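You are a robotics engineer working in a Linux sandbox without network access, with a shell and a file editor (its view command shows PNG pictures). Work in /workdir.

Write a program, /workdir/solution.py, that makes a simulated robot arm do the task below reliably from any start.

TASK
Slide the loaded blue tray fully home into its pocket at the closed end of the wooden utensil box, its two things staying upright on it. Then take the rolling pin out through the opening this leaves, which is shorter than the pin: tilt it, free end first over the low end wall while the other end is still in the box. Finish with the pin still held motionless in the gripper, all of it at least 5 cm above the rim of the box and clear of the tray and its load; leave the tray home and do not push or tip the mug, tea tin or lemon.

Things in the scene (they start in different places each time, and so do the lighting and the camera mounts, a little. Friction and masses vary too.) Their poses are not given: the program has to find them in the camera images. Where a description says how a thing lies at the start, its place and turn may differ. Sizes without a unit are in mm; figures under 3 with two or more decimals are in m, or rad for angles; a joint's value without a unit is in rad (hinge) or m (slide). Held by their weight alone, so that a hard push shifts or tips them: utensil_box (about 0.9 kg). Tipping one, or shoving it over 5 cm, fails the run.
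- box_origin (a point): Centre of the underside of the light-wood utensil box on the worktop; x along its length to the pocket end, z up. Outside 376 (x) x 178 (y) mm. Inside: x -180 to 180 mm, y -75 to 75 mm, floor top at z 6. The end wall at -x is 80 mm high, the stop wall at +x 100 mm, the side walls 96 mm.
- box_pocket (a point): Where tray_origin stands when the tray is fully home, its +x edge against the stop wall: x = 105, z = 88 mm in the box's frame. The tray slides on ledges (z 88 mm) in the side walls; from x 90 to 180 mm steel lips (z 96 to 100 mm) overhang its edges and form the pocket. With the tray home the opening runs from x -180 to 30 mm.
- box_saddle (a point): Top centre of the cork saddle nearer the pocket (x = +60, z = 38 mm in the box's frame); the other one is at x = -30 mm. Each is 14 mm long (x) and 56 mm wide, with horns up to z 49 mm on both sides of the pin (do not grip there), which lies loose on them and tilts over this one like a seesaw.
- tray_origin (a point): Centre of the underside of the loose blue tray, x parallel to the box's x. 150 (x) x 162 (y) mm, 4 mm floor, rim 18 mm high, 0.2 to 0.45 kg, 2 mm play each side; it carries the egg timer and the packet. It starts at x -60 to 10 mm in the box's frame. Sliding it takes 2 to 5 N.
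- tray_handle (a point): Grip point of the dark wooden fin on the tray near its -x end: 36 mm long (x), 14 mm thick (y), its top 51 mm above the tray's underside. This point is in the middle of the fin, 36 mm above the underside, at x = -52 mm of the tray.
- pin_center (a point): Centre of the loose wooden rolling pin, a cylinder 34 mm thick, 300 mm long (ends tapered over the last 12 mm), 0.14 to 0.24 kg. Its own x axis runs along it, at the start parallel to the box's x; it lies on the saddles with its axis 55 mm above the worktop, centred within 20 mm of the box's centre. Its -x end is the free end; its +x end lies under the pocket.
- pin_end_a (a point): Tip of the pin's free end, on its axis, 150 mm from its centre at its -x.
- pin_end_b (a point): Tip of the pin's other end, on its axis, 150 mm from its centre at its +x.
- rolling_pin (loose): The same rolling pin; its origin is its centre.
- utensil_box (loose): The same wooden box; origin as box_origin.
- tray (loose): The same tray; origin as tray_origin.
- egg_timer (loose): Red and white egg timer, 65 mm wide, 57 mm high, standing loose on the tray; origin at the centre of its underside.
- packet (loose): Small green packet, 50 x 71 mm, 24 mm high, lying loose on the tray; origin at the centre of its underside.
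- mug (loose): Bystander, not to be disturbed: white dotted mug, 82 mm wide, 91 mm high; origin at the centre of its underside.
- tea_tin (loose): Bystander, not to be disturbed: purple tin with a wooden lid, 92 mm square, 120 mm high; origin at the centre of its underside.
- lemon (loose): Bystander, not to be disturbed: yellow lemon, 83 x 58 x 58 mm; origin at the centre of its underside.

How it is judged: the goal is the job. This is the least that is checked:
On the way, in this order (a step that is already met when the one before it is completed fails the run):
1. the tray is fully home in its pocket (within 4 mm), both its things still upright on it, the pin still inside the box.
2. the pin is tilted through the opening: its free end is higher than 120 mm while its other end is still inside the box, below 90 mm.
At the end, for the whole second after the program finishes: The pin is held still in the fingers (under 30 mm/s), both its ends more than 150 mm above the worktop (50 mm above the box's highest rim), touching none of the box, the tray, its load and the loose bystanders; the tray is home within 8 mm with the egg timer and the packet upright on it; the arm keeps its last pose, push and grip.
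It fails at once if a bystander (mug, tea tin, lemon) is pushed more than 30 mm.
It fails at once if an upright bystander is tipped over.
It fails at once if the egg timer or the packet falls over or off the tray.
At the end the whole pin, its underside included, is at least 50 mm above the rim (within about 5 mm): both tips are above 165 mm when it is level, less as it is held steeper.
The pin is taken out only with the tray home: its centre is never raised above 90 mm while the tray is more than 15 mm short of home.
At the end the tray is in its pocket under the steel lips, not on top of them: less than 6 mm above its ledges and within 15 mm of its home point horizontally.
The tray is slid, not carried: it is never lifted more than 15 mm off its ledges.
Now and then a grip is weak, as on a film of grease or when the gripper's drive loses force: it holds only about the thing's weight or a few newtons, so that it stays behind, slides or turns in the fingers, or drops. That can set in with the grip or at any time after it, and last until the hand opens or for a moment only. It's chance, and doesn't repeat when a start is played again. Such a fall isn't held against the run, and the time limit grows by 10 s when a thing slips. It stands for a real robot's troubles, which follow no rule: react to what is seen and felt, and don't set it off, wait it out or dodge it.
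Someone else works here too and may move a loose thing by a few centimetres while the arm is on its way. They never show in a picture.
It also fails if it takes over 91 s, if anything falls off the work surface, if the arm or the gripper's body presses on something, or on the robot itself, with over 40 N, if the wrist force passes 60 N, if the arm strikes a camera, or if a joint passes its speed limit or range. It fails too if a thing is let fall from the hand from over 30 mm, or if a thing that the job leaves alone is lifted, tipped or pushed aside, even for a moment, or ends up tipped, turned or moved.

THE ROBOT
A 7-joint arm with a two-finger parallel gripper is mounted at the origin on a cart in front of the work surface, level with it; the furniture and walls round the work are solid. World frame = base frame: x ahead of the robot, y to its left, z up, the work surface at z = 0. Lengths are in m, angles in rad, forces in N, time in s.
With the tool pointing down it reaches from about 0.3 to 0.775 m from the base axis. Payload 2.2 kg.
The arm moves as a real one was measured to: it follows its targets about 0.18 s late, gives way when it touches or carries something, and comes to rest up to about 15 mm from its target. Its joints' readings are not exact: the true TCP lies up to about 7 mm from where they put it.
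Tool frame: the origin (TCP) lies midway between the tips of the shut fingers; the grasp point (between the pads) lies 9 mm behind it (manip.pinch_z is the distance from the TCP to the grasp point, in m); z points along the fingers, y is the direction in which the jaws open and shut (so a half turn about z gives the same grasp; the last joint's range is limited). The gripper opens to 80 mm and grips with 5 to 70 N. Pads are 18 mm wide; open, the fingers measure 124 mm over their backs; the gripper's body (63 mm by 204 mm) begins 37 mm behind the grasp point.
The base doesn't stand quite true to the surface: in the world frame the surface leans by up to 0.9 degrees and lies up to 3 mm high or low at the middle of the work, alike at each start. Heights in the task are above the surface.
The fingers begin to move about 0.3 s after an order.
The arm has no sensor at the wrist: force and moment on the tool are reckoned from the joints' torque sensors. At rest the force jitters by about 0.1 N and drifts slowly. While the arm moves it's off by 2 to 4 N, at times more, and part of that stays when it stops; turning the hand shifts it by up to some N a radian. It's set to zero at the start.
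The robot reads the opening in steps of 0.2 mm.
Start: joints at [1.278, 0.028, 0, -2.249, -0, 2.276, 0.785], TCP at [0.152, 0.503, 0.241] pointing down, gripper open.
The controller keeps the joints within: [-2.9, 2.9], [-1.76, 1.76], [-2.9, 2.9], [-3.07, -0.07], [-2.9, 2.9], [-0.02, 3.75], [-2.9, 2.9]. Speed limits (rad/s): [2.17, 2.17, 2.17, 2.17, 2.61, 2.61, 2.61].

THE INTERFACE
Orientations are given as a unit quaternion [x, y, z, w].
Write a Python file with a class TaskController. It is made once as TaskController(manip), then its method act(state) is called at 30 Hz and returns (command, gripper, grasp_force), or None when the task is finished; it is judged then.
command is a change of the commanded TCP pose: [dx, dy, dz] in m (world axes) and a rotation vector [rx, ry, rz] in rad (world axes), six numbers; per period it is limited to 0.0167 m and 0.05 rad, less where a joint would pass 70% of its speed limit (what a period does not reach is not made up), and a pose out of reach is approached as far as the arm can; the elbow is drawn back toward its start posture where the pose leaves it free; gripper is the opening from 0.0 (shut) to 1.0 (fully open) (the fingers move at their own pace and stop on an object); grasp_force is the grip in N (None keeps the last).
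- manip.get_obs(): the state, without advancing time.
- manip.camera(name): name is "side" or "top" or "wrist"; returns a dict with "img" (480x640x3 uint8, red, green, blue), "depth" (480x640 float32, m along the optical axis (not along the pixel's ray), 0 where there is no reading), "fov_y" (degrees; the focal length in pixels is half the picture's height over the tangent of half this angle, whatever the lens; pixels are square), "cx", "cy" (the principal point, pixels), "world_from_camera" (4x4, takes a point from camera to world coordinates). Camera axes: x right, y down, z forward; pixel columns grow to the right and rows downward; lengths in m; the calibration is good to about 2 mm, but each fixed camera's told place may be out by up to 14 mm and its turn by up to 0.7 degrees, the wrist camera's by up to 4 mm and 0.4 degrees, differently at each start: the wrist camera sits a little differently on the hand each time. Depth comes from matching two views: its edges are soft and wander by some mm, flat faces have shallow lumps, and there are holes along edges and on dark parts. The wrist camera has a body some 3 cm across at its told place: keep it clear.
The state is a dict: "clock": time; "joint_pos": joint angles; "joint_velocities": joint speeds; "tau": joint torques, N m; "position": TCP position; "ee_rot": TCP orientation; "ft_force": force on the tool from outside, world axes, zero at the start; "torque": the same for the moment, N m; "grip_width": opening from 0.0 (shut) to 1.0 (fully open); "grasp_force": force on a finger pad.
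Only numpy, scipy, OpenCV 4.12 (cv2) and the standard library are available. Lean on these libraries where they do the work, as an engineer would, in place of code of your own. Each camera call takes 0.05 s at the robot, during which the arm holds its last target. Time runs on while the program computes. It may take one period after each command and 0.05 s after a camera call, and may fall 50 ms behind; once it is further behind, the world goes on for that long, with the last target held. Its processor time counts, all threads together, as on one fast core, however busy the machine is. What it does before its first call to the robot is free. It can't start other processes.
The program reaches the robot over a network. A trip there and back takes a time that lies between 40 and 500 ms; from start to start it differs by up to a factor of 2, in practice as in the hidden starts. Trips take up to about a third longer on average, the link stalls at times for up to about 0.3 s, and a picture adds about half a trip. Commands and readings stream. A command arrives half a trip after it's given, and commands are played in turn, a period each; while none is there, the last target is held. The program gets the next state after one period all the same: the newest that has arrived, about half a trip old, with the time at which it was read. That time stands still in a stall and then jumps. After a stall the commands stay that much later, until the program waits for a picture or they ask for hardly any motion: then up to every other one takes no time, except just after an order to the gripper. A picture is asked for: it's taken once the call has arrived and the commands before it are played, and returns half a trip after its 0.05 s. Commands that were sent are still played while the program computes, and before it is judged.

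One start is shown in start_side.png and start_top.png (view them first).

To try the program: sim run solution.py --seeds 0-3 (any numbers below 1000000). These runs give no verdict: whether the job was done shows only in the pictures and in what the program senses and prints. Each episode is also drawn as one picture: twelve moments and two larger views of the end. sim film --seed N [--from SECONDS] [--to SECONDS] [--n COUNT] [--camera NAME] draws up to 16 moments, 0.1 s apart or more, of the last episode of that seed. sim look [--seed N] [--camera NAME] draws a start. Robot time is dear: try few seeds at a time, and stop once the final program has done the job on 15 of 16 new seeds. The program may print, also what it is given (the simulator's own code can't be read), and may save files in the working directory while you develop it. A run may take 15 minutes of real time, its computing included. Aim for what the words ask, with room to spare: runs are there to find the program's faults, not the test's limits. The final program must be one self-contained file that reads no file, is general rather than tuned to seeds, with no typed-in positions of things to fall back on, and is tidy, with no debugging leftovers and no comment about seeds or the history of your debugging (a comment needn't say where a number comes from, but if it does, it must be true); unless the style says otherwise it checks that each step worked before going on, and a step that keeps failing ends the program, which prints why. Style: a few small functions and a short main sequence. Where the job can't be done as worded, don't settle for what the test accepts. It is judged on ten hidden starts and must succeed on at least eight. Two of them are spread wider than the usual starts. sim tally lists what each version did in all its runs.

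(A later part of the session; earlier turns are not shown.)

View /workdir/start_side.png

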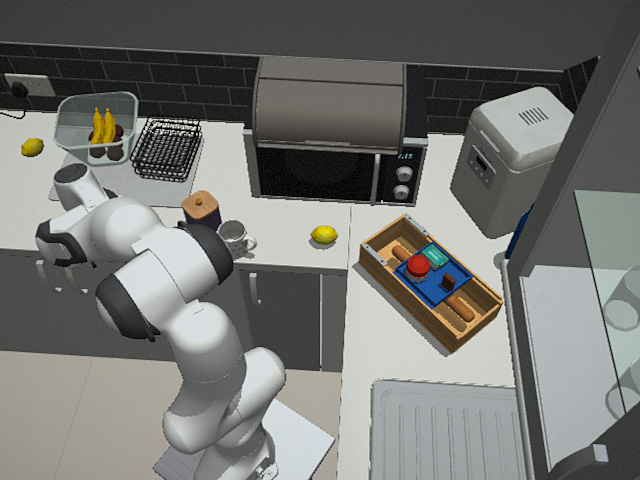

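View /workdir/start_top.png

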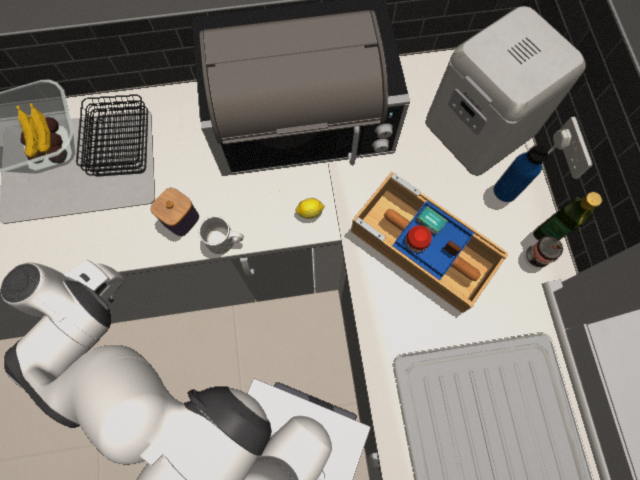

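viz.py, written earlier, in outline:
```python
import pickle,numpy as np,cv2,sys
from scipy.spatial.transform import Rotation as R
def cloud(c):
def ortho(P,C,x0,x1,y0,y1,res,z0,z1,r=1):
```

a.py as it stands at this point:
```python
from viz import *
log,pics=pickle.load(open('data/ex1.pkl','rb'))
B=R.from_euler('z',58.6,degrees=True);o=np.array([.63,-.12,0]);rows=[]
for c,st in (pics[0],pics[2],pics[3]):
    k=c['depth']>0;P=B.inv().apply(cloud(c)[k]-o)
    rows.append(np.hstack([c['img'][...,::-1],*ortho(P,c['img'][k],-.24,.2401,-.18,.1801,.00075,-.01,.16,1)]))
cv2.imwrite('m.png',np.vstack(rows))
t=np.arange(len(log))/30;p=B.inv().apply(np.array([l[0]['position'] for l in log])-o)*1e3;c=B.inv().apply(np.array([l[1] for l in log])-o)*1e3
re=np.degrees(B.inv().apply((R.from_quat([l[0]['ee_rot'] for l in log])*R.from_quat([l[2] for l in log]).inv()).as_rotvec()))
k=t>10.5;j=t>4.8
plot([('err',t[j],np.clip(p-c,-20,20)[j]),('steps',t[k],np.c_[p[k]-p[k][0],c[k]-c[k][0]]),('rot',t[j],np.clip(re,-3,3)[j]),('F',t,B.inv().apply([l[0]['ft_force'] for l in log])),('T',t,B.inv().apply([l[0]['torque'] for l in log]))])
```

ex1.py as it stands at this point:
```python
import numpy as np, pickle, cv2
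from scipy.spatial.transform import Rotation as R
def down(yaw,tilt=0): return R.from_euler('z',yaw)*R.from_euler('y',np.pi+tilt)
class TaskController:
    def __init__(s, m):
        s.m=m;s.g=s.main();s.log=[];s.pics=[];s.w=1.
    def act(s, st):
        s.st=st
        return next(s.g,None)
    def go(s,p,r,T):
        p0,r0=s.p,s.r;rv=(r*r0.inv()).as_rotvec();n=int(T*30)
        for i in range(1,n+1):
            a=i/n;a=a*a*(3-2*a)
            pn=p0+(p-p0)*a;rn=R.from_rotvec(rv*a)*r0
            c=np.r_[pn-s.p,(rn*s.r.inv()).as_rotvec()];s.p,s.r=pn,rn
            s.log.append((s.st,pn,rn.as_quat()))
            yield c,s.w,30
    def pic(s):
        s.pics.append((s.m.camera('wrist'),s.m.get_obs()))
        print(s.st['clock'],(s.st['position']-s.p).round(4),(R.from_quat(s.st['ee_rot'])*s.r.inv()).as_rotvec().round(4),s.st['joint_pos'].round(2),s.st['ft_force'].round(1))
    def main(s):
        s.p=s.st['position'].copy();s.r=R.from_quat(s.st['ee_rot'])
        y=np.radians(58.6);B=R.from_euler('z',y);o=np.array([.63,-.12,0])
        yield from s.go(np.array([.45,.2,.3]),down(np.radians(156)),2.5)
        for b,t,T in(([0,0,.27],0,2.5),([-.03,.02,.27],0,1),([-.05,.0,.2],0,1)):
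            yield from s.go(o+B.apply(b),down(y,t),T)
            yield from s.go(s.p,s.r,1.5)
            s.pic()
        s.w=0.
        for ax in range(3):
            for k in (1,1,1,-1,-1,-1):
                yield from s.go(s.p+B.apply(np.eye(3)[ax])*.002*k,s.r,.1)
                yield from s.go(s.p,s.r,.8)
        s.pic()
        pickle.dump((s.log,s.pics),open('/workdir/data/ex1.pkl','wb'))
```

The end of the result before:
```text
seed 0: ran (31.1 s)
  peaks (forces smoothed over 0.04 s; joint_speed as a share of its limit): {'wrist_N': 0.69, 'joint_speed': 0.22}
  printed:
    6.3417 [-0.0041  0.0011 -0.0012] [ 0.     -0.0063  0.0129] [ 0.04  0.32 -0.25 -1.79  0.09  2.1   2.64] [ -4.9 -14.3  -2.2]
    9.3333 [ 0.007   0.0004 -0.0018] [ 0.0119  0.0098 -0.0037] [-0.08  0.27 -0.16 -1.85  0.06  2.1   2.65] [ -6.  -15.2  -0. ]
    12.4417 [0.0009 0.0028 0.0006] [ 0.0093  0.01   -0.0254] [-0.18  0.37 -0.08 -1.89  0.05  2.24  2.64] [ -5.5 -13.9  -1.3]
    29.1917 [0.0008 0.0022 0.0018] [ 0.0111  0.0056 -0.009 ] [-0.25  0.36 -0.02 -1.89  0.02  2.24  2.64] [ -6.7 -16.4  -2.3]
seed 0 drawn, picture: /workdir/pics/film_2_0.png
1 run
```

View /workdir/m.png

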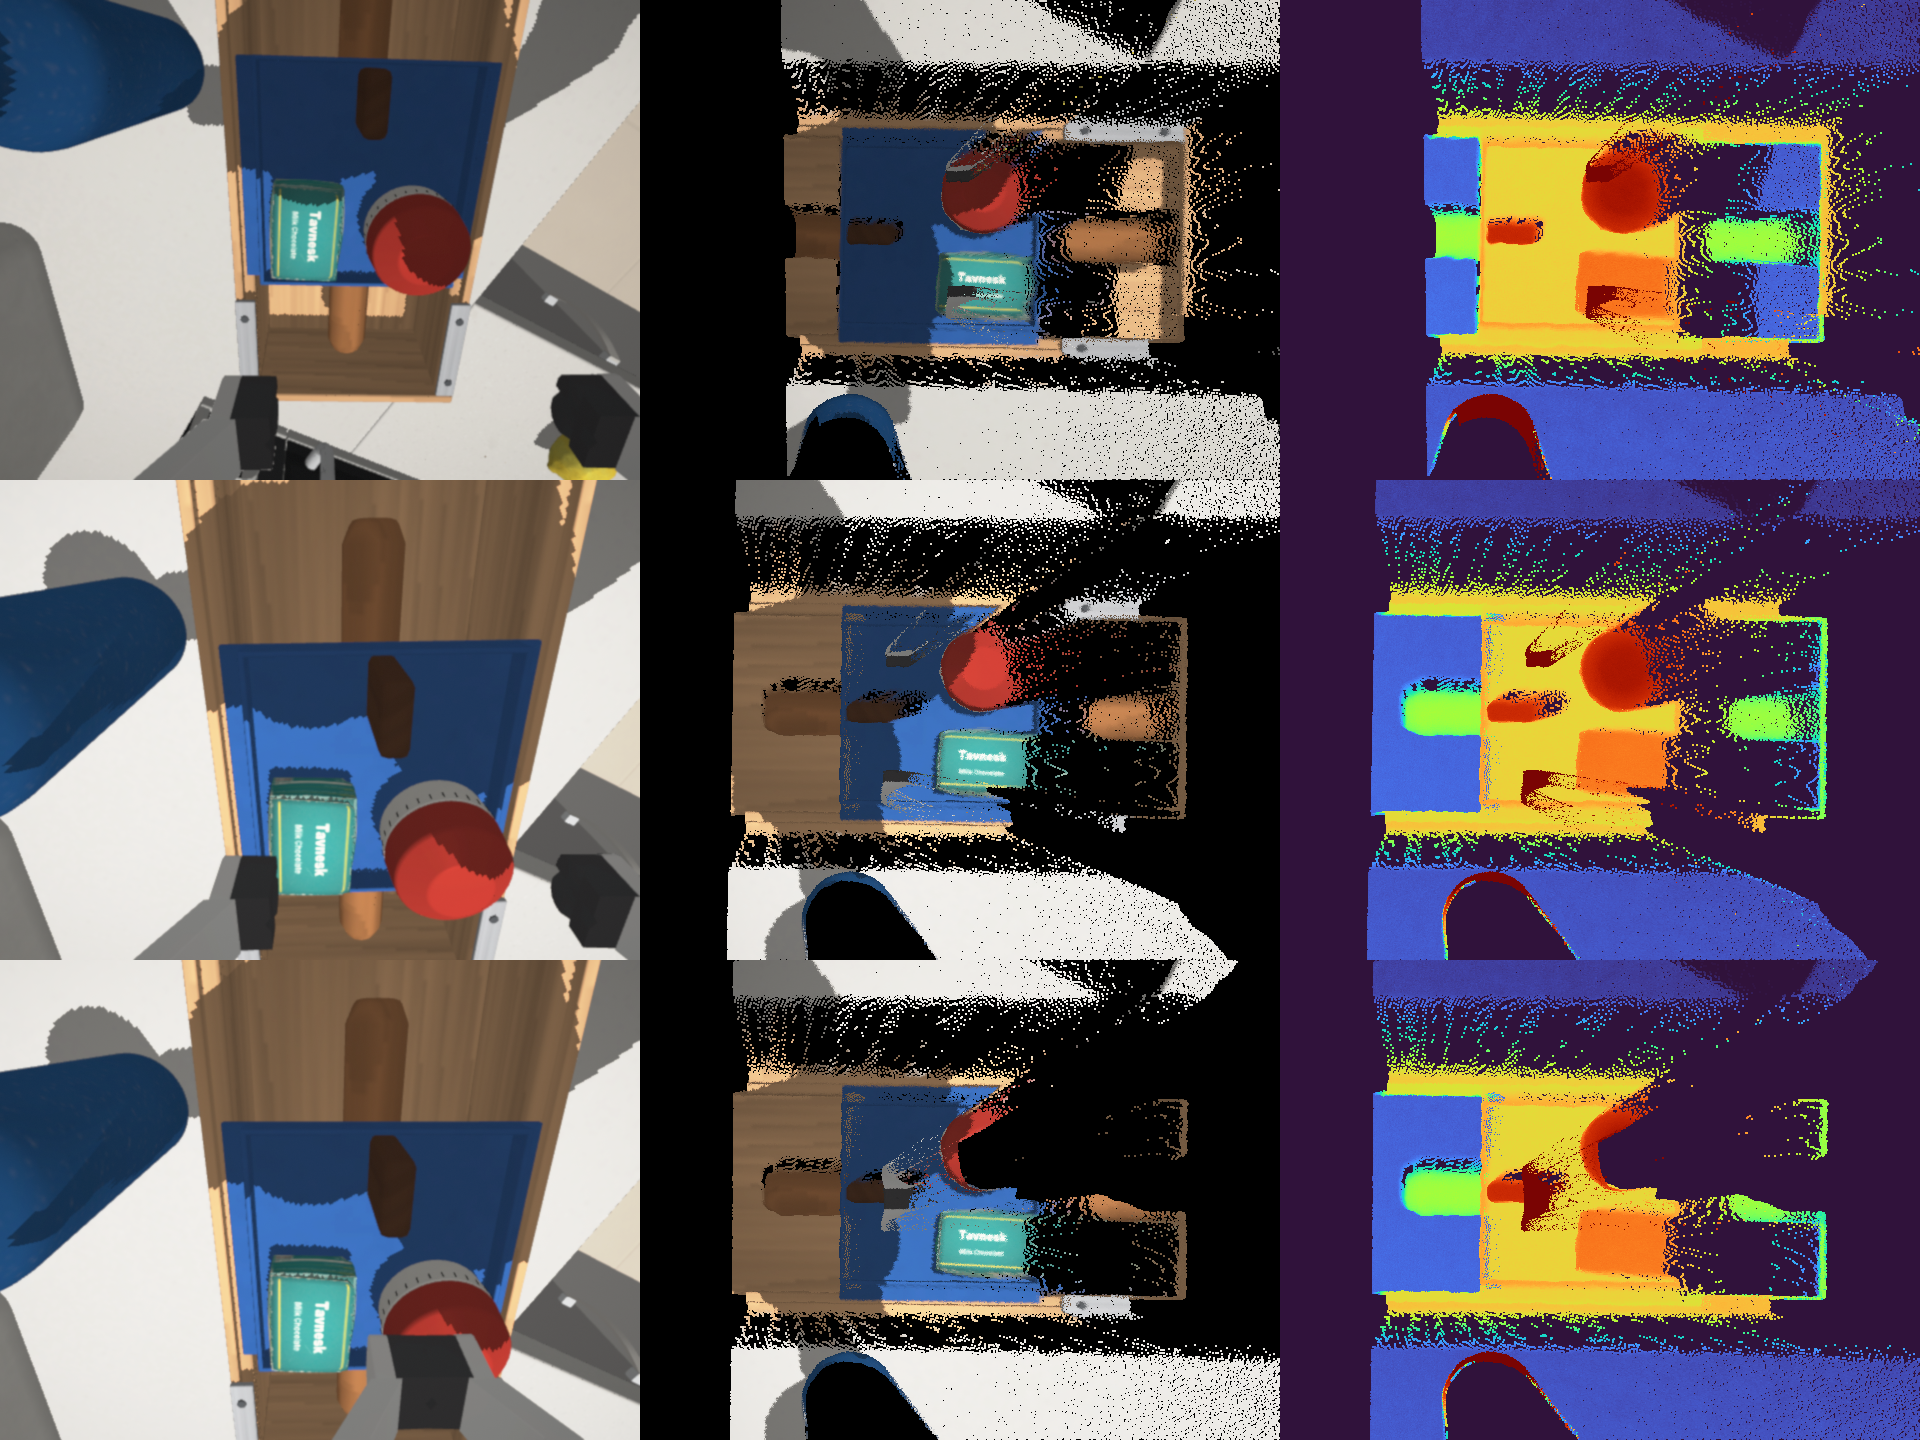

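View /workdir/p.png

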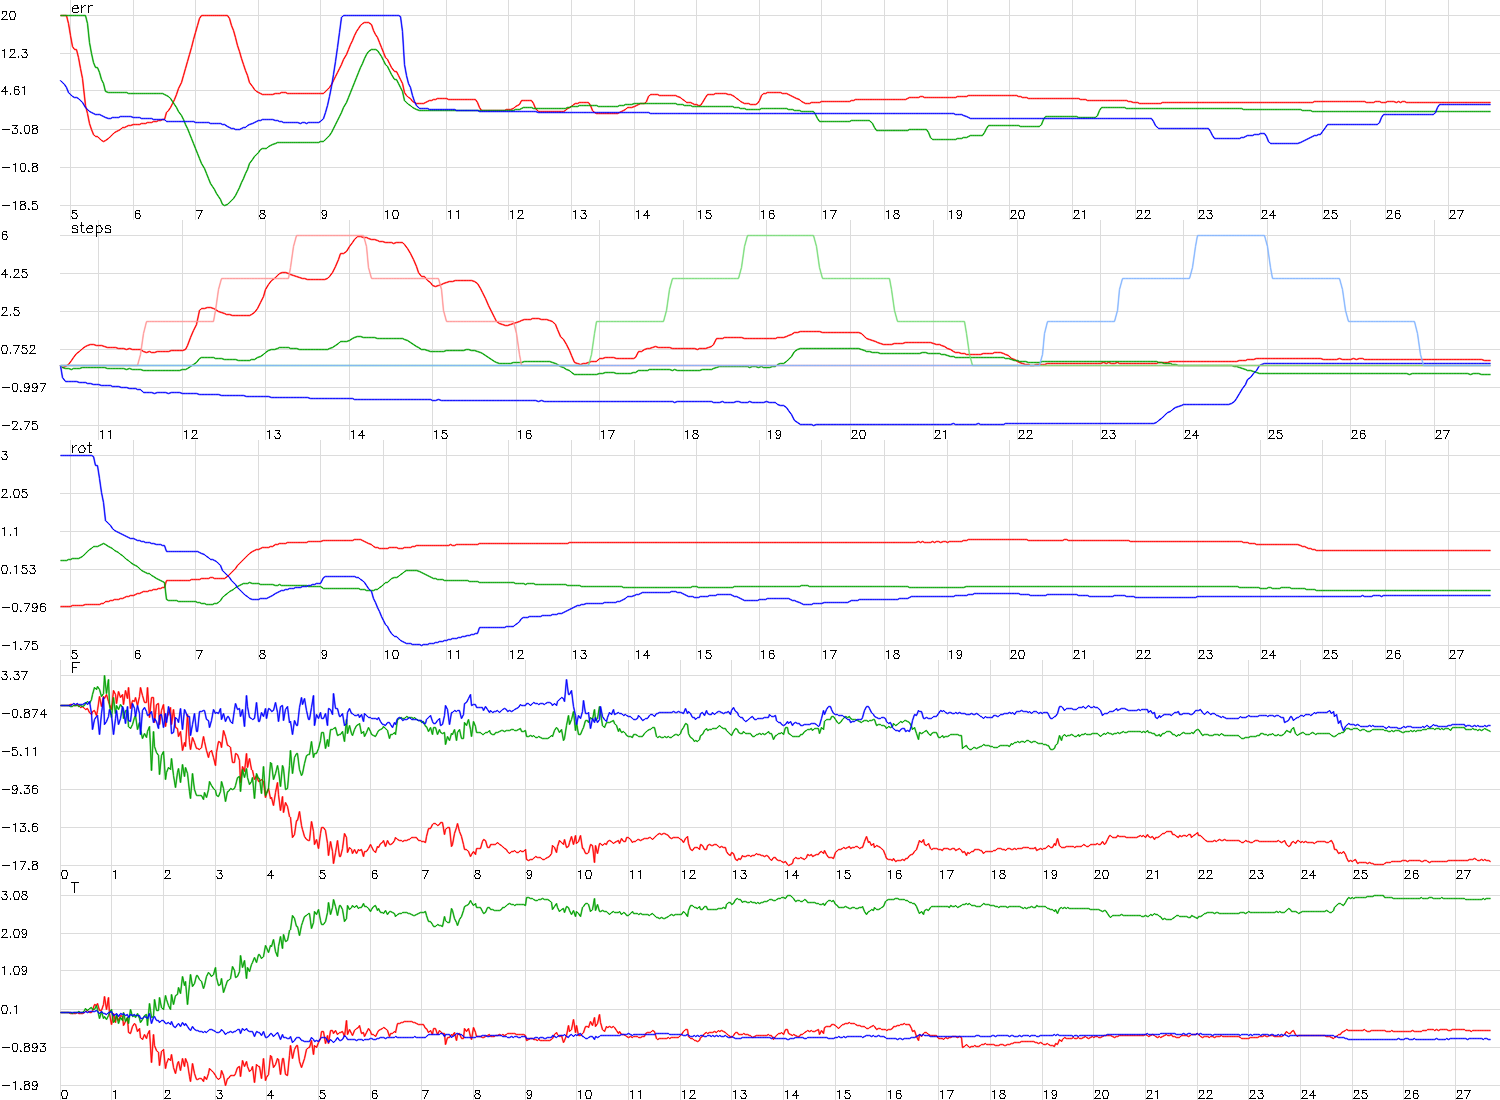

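```bash
cd /workdir; cat >> viz.py <<'E'
DH=[(0,.333,0),(0,0,-1),(0,.316,1),(.0825,0,1),(-.0825,.384,-1),(0,0,1),(.088,0,1)]
def fk(q):
    T=np.eye(4);F=[]
    for (a,d,al),t in zip(DH,q):
        A=np.eye(4);A[:3,:3]=R.from_euler('XZ',[al*np.pi/2,t]).as_matrix();A[:3,3]=[a,0,0]+A[:3,2]*d
        T=T@A;F.append(T)
    A=np.eye(4);A[:3,:3]=R.from_euler('z',-np.pi/4).as_matrix();A[2,3]=.107+.1122
    T=T@A;J=np.array([np.r_[np.cross(f[:3,2],T[:3,3]-f[:3,3]),f[:3,2]] for f in F]).T
    return T,J,F
E
cat > a.py <<'E'
from viz import *
log,pics=pickle.load(open('data/ex1.pkl','rb'))
print(fk(log[0][0]['joint_pos'])[0][:3,3],log[0][0]['position'])
t=np.arange(len(log))/30;E=[]
for i,l in enumerate(log):
    st=l[0];m=log[max(0,i-16)]
    J=fk(st['joint_pos'])[1]
    E.append(np.linalg.pinv(J)@np.r_[m[1]-st['position'],(R.from_quat(m[2])*R.from_quat(st['ee_rot']).inv()).as_rotvec()])
E=np.array(E)*1e3;V=np.array([l[0]['joint_velocities'] for l in log])
plot([(f'j{j+1}',t,np.c_[np.clip(E[:,j],-25,25),np.clip(V[:,j]*300,-25,25)]) for j in range(7)],H=170)
print(np.diff([l[0]['clock'] for l in log]).round(2)[:200])
E
python3 a.py
```

View /workdir/p.png

View /workdir/pics/film_2_0.png

```text
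[0.15163886 0.50302259 0.24203286] [0.15163886 0.50302259 0.24203286]
[0.   0.   0.   0.   0.   0.02 0.03 0.03 0.07 0.03 0.03 0.02 0.02 0.05
 0.03 0.03 0.03 0.03 0.03 0.02 0.03 0.03 0.03 0.03 0.03 0.03 0.06 0.03
 0.03 0.05 0.03 0.03 0.02 0.02 0.03 0.03 0.03 0.07 0.03 0.03 0.03 0.03
 0.03 0.01 0.02 0.03 0.03 0.03 0.01 0.03 0.03 0.03 0.11 0.03 0.02 0.03
 0.03 0.04 0.03 0.03 0.03 0.01 0.02 0.03 0.03 0.02 0.02 0.03 0.03 0.07
 0.03 0.03 0.02 0.02 0.03 0.03 0.03 0.08 0.03 0.   0.02 0.03 0.03 0.03
 0.03 0.03 0.03 0.07 0.03 0.03 0.05 0.03 0.03 0.04 0.03 0.03 0.02 0.
 0.02 0.03 0.03 0.03 0.07 0.03 0.05 0.03 0.03 0.02 0.02 0.03 0.03 0.03
 0.06 0.03 0.02 0.   0.02 0.03 0.03 0.03 0.08 0.03 0.01 0.02 0.03 0.03
 0.03 0.06 0.03 0.04 0.03 0.03 0.03 0.03 0.03 0.03 0.02 0.   0.02 0.03
 0.03 0.03 0.1  0.03 0.   0.02 0.03 0.03 0.08 0.03 0.03 0.01 0.   0.02
 0.03 0.03 0.1  0.03 0.05 0.03 0.03 0.02 0.   0.03 0.03 0.03 0.09 0.03
 0.02 0.03 0.03 0.03 0.01 0.03 0.03 0.03 0.05 0.03 0.03 0.04 0.03 0.03
 0.03 0.05 0.03 0.03 0.01 0.02 0.03 0.03 0.05 0.03 0.03 0.03 0.03 0.57
 0.03 0.03 0.03 0.06]
```

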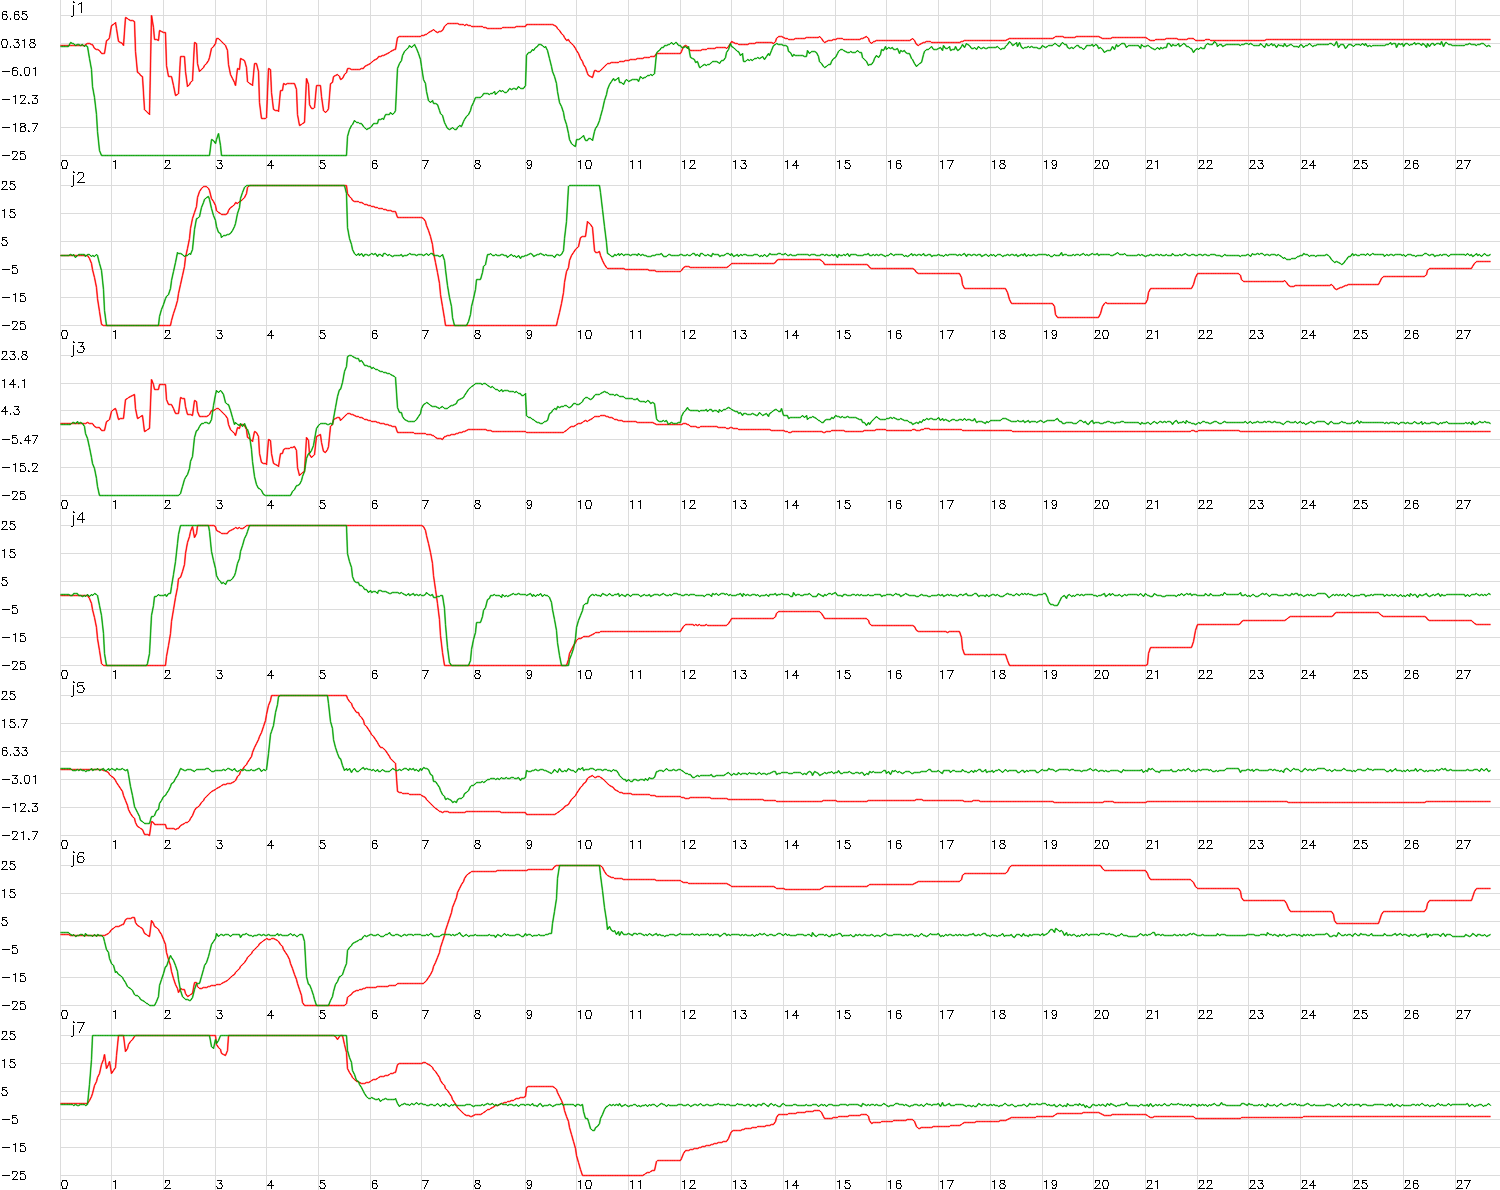

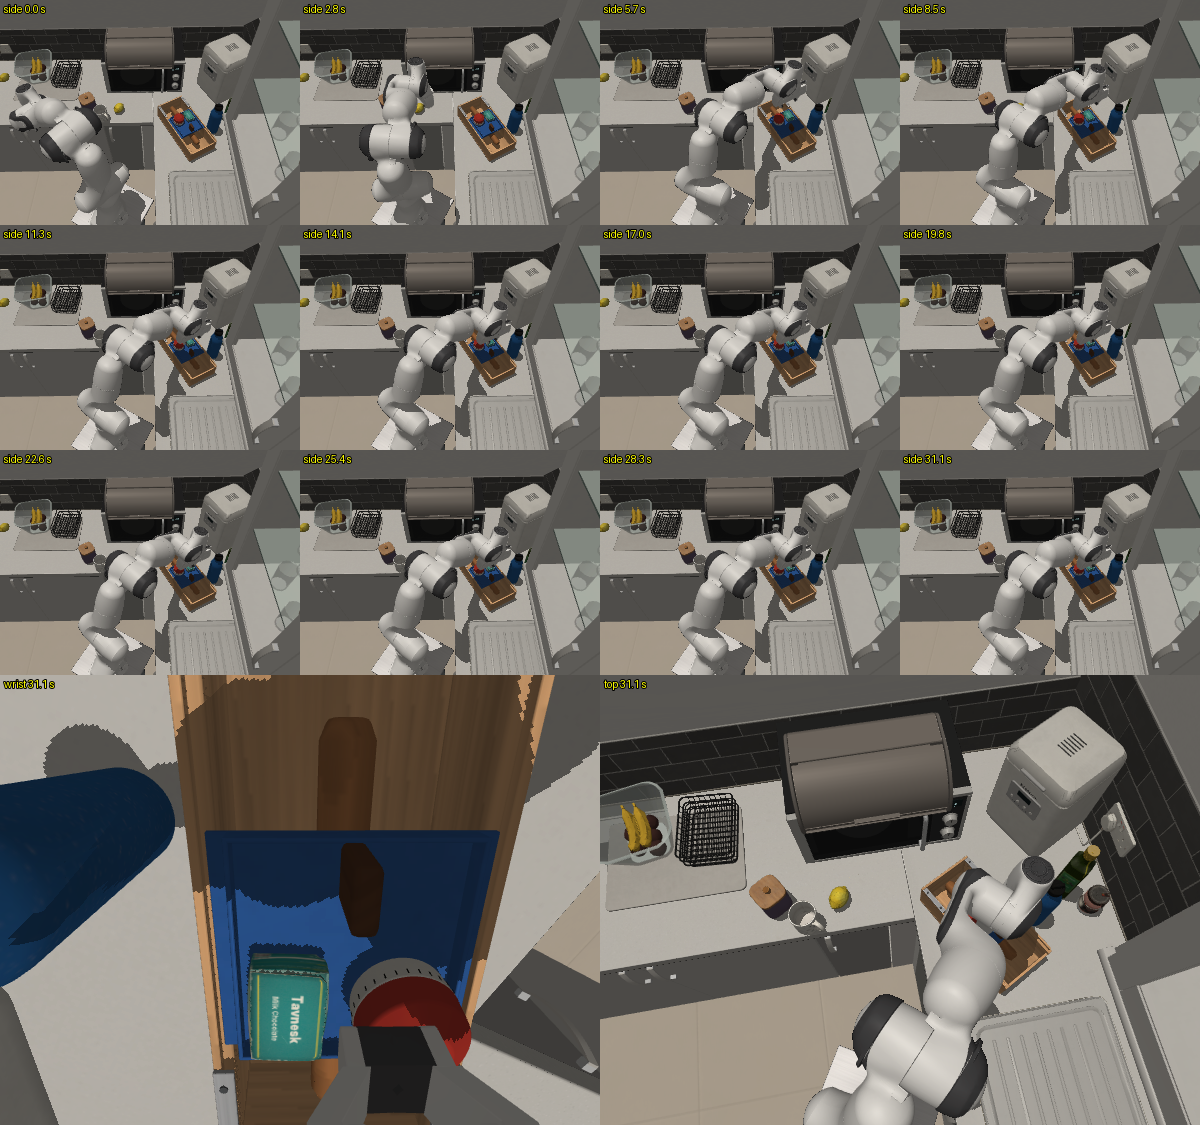

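```bash
cd /workdir; python3 - <<'E'
s=open('ex1.py').read()
s=s[:s.index("        y=np.radians(58.6)")]+'''        top=s.m.camera('top')
        y=np.radians(80);B=R.from_euler('z',y);o=np.array([.60,-.13,0])
        yield from s.go(np.array([.45,.2,.3]),down(np.radians(166)),2.)
        for b,t,T in(([-.06,.02,.29],0,2.),([-.05,.0,.21],0,1)):
            yield from s.go(o+B.apply(b),down(y,t),T)
            yield from s.go(s.p,s.r,1.)
            s.pic()
        rng=np.random.default_rng(1)
        for i in range(16):
            b=np.array([-.03,0.01,.23])+rng.uniform(-1,1,3)*[.04,.025,.035]
            yield from s.go(o+B.apply(b),down(y+rng.uniform(-.06,.06),rng.uniform(0,.25))*R.from_euler('x',rng.uniform(-.04,.04)),2.)
        pickle.dump((s.log,s.pics,top),open('/workdir/data/ex2.pkl','wb'))
'''
open('ex2.py','w').write(s)
E
sim run ex2.py --seeds 1
cat > a.py <<'E'
from viz import *
from scipy.optimize import least_squares
log,pics,top=pickle.load(open('data/ex2.pkl','rb'))
log=log[215:]
ck=np.array([l[0]['clock'] for l in log]);t=np.arange(len(log))/30
P=np.array([l[0]['position'] for l in log]);C=np.array([l[1] for l in log]);CR=R.from_quat([l[2] for l in log]);PR=R.from_quat([l[0]['ee_rot'] for l in log])
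V=np.array([l[0]['joint_velocities'] for l in log]);J=np.array([fk(l[0]['joint_pos'])[1] for l in log]);Ji=np.linalg.pinv(J)
tt=ck-np.median(ck-t)
Kq=np.array([40,30,50,25,35,25,10.])
for D in (8,10,12,14,16,18):
    i=np.clip(np.round(tt*30-D).astype(int),0,len(t)-1)
    e=np.c_[C[i]-P,(CR[i]*PR.inv()).as_rotvec()];eq=np.einsum('nij,nj->ni',Ji,e)
    tau=lambda x:Kq*eq+np.einsum('nji,nj->ni',J,e*np.repeat(x[:2],3))
    mv=np.abs(V)>.012
    def res(x): return (((tau(x)-x[2:9]*np.sign(V)-x[9:16]))/tau(x).std(0))[mv]
    r=least_squares(res,np.r_[750,15,np.ones(7),np.zeros(7)],loss='soft_l1',f_scale=.2);print(D,r.cost,r.x.round(2))
    if D==8 or r.cost<best[0]:best=(r.cost,tau(r.x),e)
plot([(f'j{j+1}',t,np.c_[best[1][:,j],np.clip(V[:,j]*20,-1,1)]) for j in range(7)]+[('e',t,best[2][:,:3]*1e3),('ck',t,ck-t)],H=150)
E
python3 a.py
```

View /workdir/p.png

```text
seed 1: ran (41.73 s)
  peaks (forces smoothed over 0.04 s; joint_speed as a share of its limit): {'wrist_N': 1.04, 'joint_speed': 0.21}
  printed:
    5.2417 [-0.0038  0.0008 -0.0015] [-0.0064 -0.0048  0.0157] [-0.01  0.17 -0.32 -1.94  0.06  2.11  2.16] [-6.5  9.8  2. ]
    7.625 [-0.0052  0.0018 -0.0014] [0.0034 0.0119 0.0129] [-0.16  0.32 -0.14 -1.94  0.06  2.24  2.19] [-6.9  8.4  0.8]
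seed 1 drawn, picture: /workdir/pics/film_3_1.png
1 run
8 113.21934786566398 [ 1.2395e+02  9.5400e+00  7.9000e-01  1.0200e+00  7.5000e-01  1.3400e+00
  1.3500e+00  6.6000e-01  6.0000e-01  1.0000e-02 -1.8000e-01 -1.1000e-01
 -7.0000e-02  7.0000e-02  1.3000e-01 -1.7000e-01]
10 98.6096132860931 [ 1.3668e+02  8.9600e+00  6.4000e-01  9.7000e-01  6.2000e-01  1.2400e+00
  1.2000e+00  6.0000e-01  5.5000e-01 -0.0000e+00 -2.0000e-01 -1.2000e-01
 -9.0000e-02  7.0000e-02  1.4000e-01 -1.5000e-01]
12 89.60958780622967 [ 1.5223e+02  7.1800e+00  4.7000e-01  9.1000e-01  4.4000e-01  1.1400e+00
  1.0200e+00  5.3000e-01  4.7000e-01 -1.0000e-02 -2.2000e-01 -1.7000e-01
 -1.2000e-01  6.0000e-02  1.3000e-01 -1.3000e-01]
14 96.67741766530582 [ 1.5811e+02  3.5700e+00  3.0000e-01  8.3000e-01  2.1000e-01  1.0100e+00
  8.3000e-01  4.5000e-01  3.7000e-01 -2.0000e-02 -2.4000e-01 -2.2000e-01
 -1.5000e-01  7.0000e-02  1.3000e-01 -1.0000e-01]
16 139.76607502089468 [ 2.4122e+02  3.7770e+01 -3.2000e-01  1.0000e+00 -2.2000e-01  6.8000e-01
  9.5000e-01  7.2000e-01  7.9000e-01  4.0000e-02 -3.7000e-01 -3.9000e-01
 -1.0000e-02  8.0000e-02  2.6000e-01 -2.4000e-01]
18 160.3502965476663 [ 2.1791e+02  1.9230e+01 -3.1000e-01  8.2000e-01 -3.6000e-01  5.3000e-01
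  5.7000e-01  5.1000e-01  4.7000e-01 -4.0000e-02 -3.4000e-01 -2.9000e-01
 -1.4000e-01  8.0000e-02  2.0000e-01 -1.4000e-01]
```

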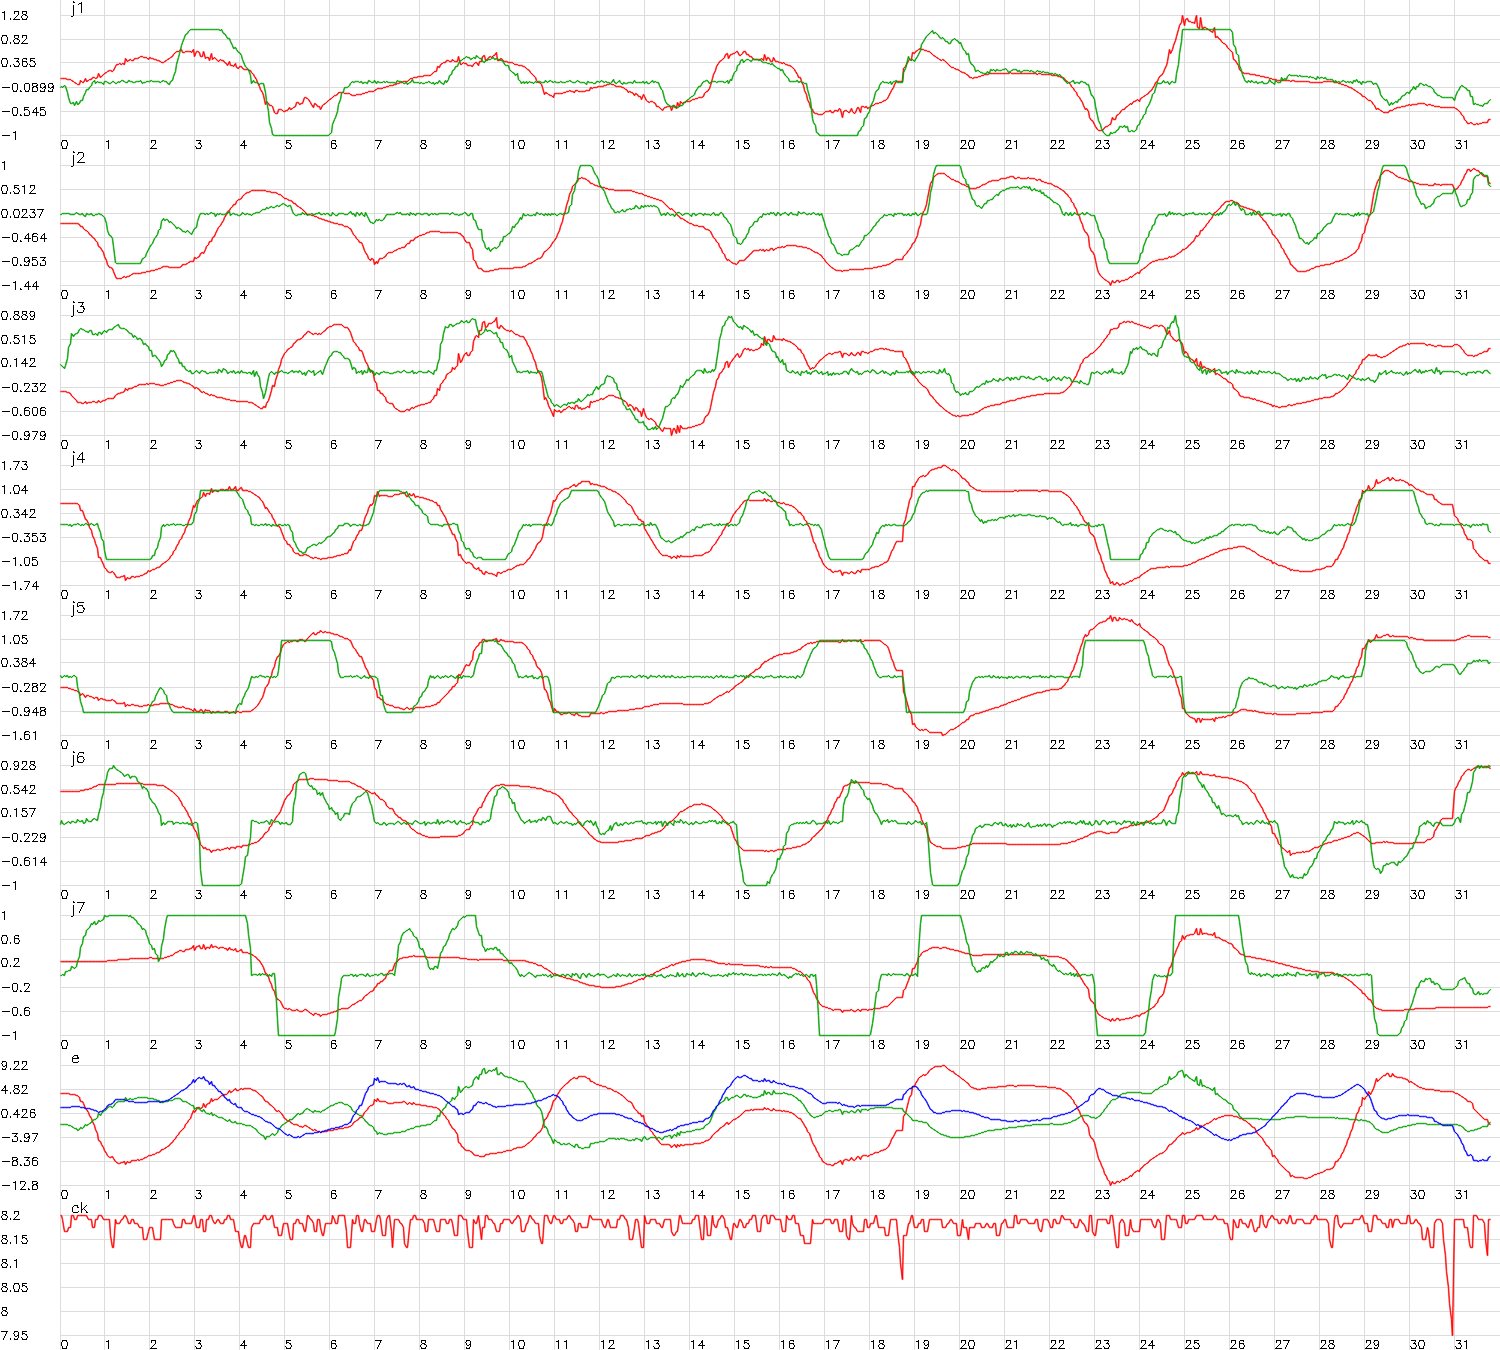

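```bash
cd /workdir; cat > fitm.py <<'E'
from viz import *
from scipy.optimize import least_squares
import sys
log=pickle.load(open('data/%s.pkl'%sys.argv[1],'rb'))[0][int(sys.argv[2]):int(sys.argv[3])]
ck=np.array([l[0]['clock'] for l in log]);n=len(log);t=np.arange(n)/30;tt=ck-np.max(ck-t)
Q=np.array([l[0]['joint_pos'] for l in log]);Q=np.array([np.interp(t,tt,Q[:,j]) for j in range(7)]).T
J=np.array([fk(q)[1] for q in Q]);q0=np.array([1.278,.028,0,-2.249,0,2.276,.785])
# reference joints: same pose as the command, elbow as measured (smoothed)
from scipy.ndimage import gaussian_filter1d as g
q=Q[0].copy();QD=[];NV=[]
for i,l in enumerate(log):
    for _ in range(2):
        T,Jj,_=fk(q);Ji=np.linalg.pinv(Jj);q=q+Ji@np.r_[l[1]-T[:3,3],(R.from_quat(l[2])*R.from_matrix(T[:3,:3]).inv()).as_rotvec()]
    nv=np.linalg.svd(Jj)[2][-1];nv*=np.sign(nv[2])
    q=q+.05*nv*(nv@(Q[min(n-1,i+14)]-q))
    QD.append(q)
QD=np.array(QD);Kq=np.array([40,30,50,25,35,25,10.])
def sim(x):
    kx=np.repeat([x[0]*100,x[1]*10],3);f=x[2:9];b=x[9:16]
    qd=np.array([np.interp(t-x[16],t,QD[:,j]) for j in range(7)]).T
    K=np.diag(Kq)+np.einsum('nki,k,nkj->nij',J,kx,J);q=Q[0].copy();v=np.zeros(7);out=[]
    for i in range(n):
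        out.append(q);D=K[i]*x[17];tau=K[i]@(qd[i]-q)-b
        for _ in range(8):
            for j in range(7):
                r=tau[j]-D[j]@v+D[j,j]*v[j];v[j]=(r-max(-f[j],min(f[j],r)))/D[j,j]
        q=q+v/30
    return np.einsum('nij,nj->ni',J,np.array(out)-Q)*[1e3,1e3,1e3,200,200,200]
r=least_squares(lambda x:sim(x).ravel(),np.r_[4,1.5,.5,1,.5,1.1,1,.5,.5,np.zeros(7),.3,.15],diff_step=None,max_nfev=15,x_scale=.1)
print(r.x.round(2),sim(r.x).std(0))
E
python3 fitm.py ex2 212 760 & python3 fitm.py ex2 790 1130; wait
```

```text
[ 2.09  0.15 -1.04  0.75  0.06  1.13  0.9   0.43  0.34 -2.15 -0.27  1.19
 -0.04 -0.29  0.1  -0.04  0.3   0.24] [0.88038888 0.93434637 0.8215642  0.44432897 0.30794982 0.35303424]
[ 2.98  1.08  0.06  0.91  0.7   1.15  1.01  0.42  0.46 -0.52 -0.36  0.39
 -0.07 -0.1   0.13 -0.11  0.32  0.13] [0.57524504 1.02399922 0.40583301 0.48702322 0.30388655 0.40965015]
/workdir/fitm.py:26: RuntimeWarning: overflow encountered in scalar add
  r=tau[j]-D[j]@v+D[j,j]*v[j];v[j]=(r-max(-f[j],min(f[j],r)))/D[j,j]
/workdir/fitm.py:26: RuntimeWarning: invalid value encountered in matmul
  r=tau[j]-D[j]@v+D[j,j]*v[j];v[j]=(r-max(-f[j],min(f[j],r)))/D[j,j]
/workdir/fitm.py:28: RuntimeWarning: overflow encountered in multiply
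  return np.einsum('nij,nj->ni',J,np.array(out)-Q)*[1e3,1e3,1e3,200,200,200]
```

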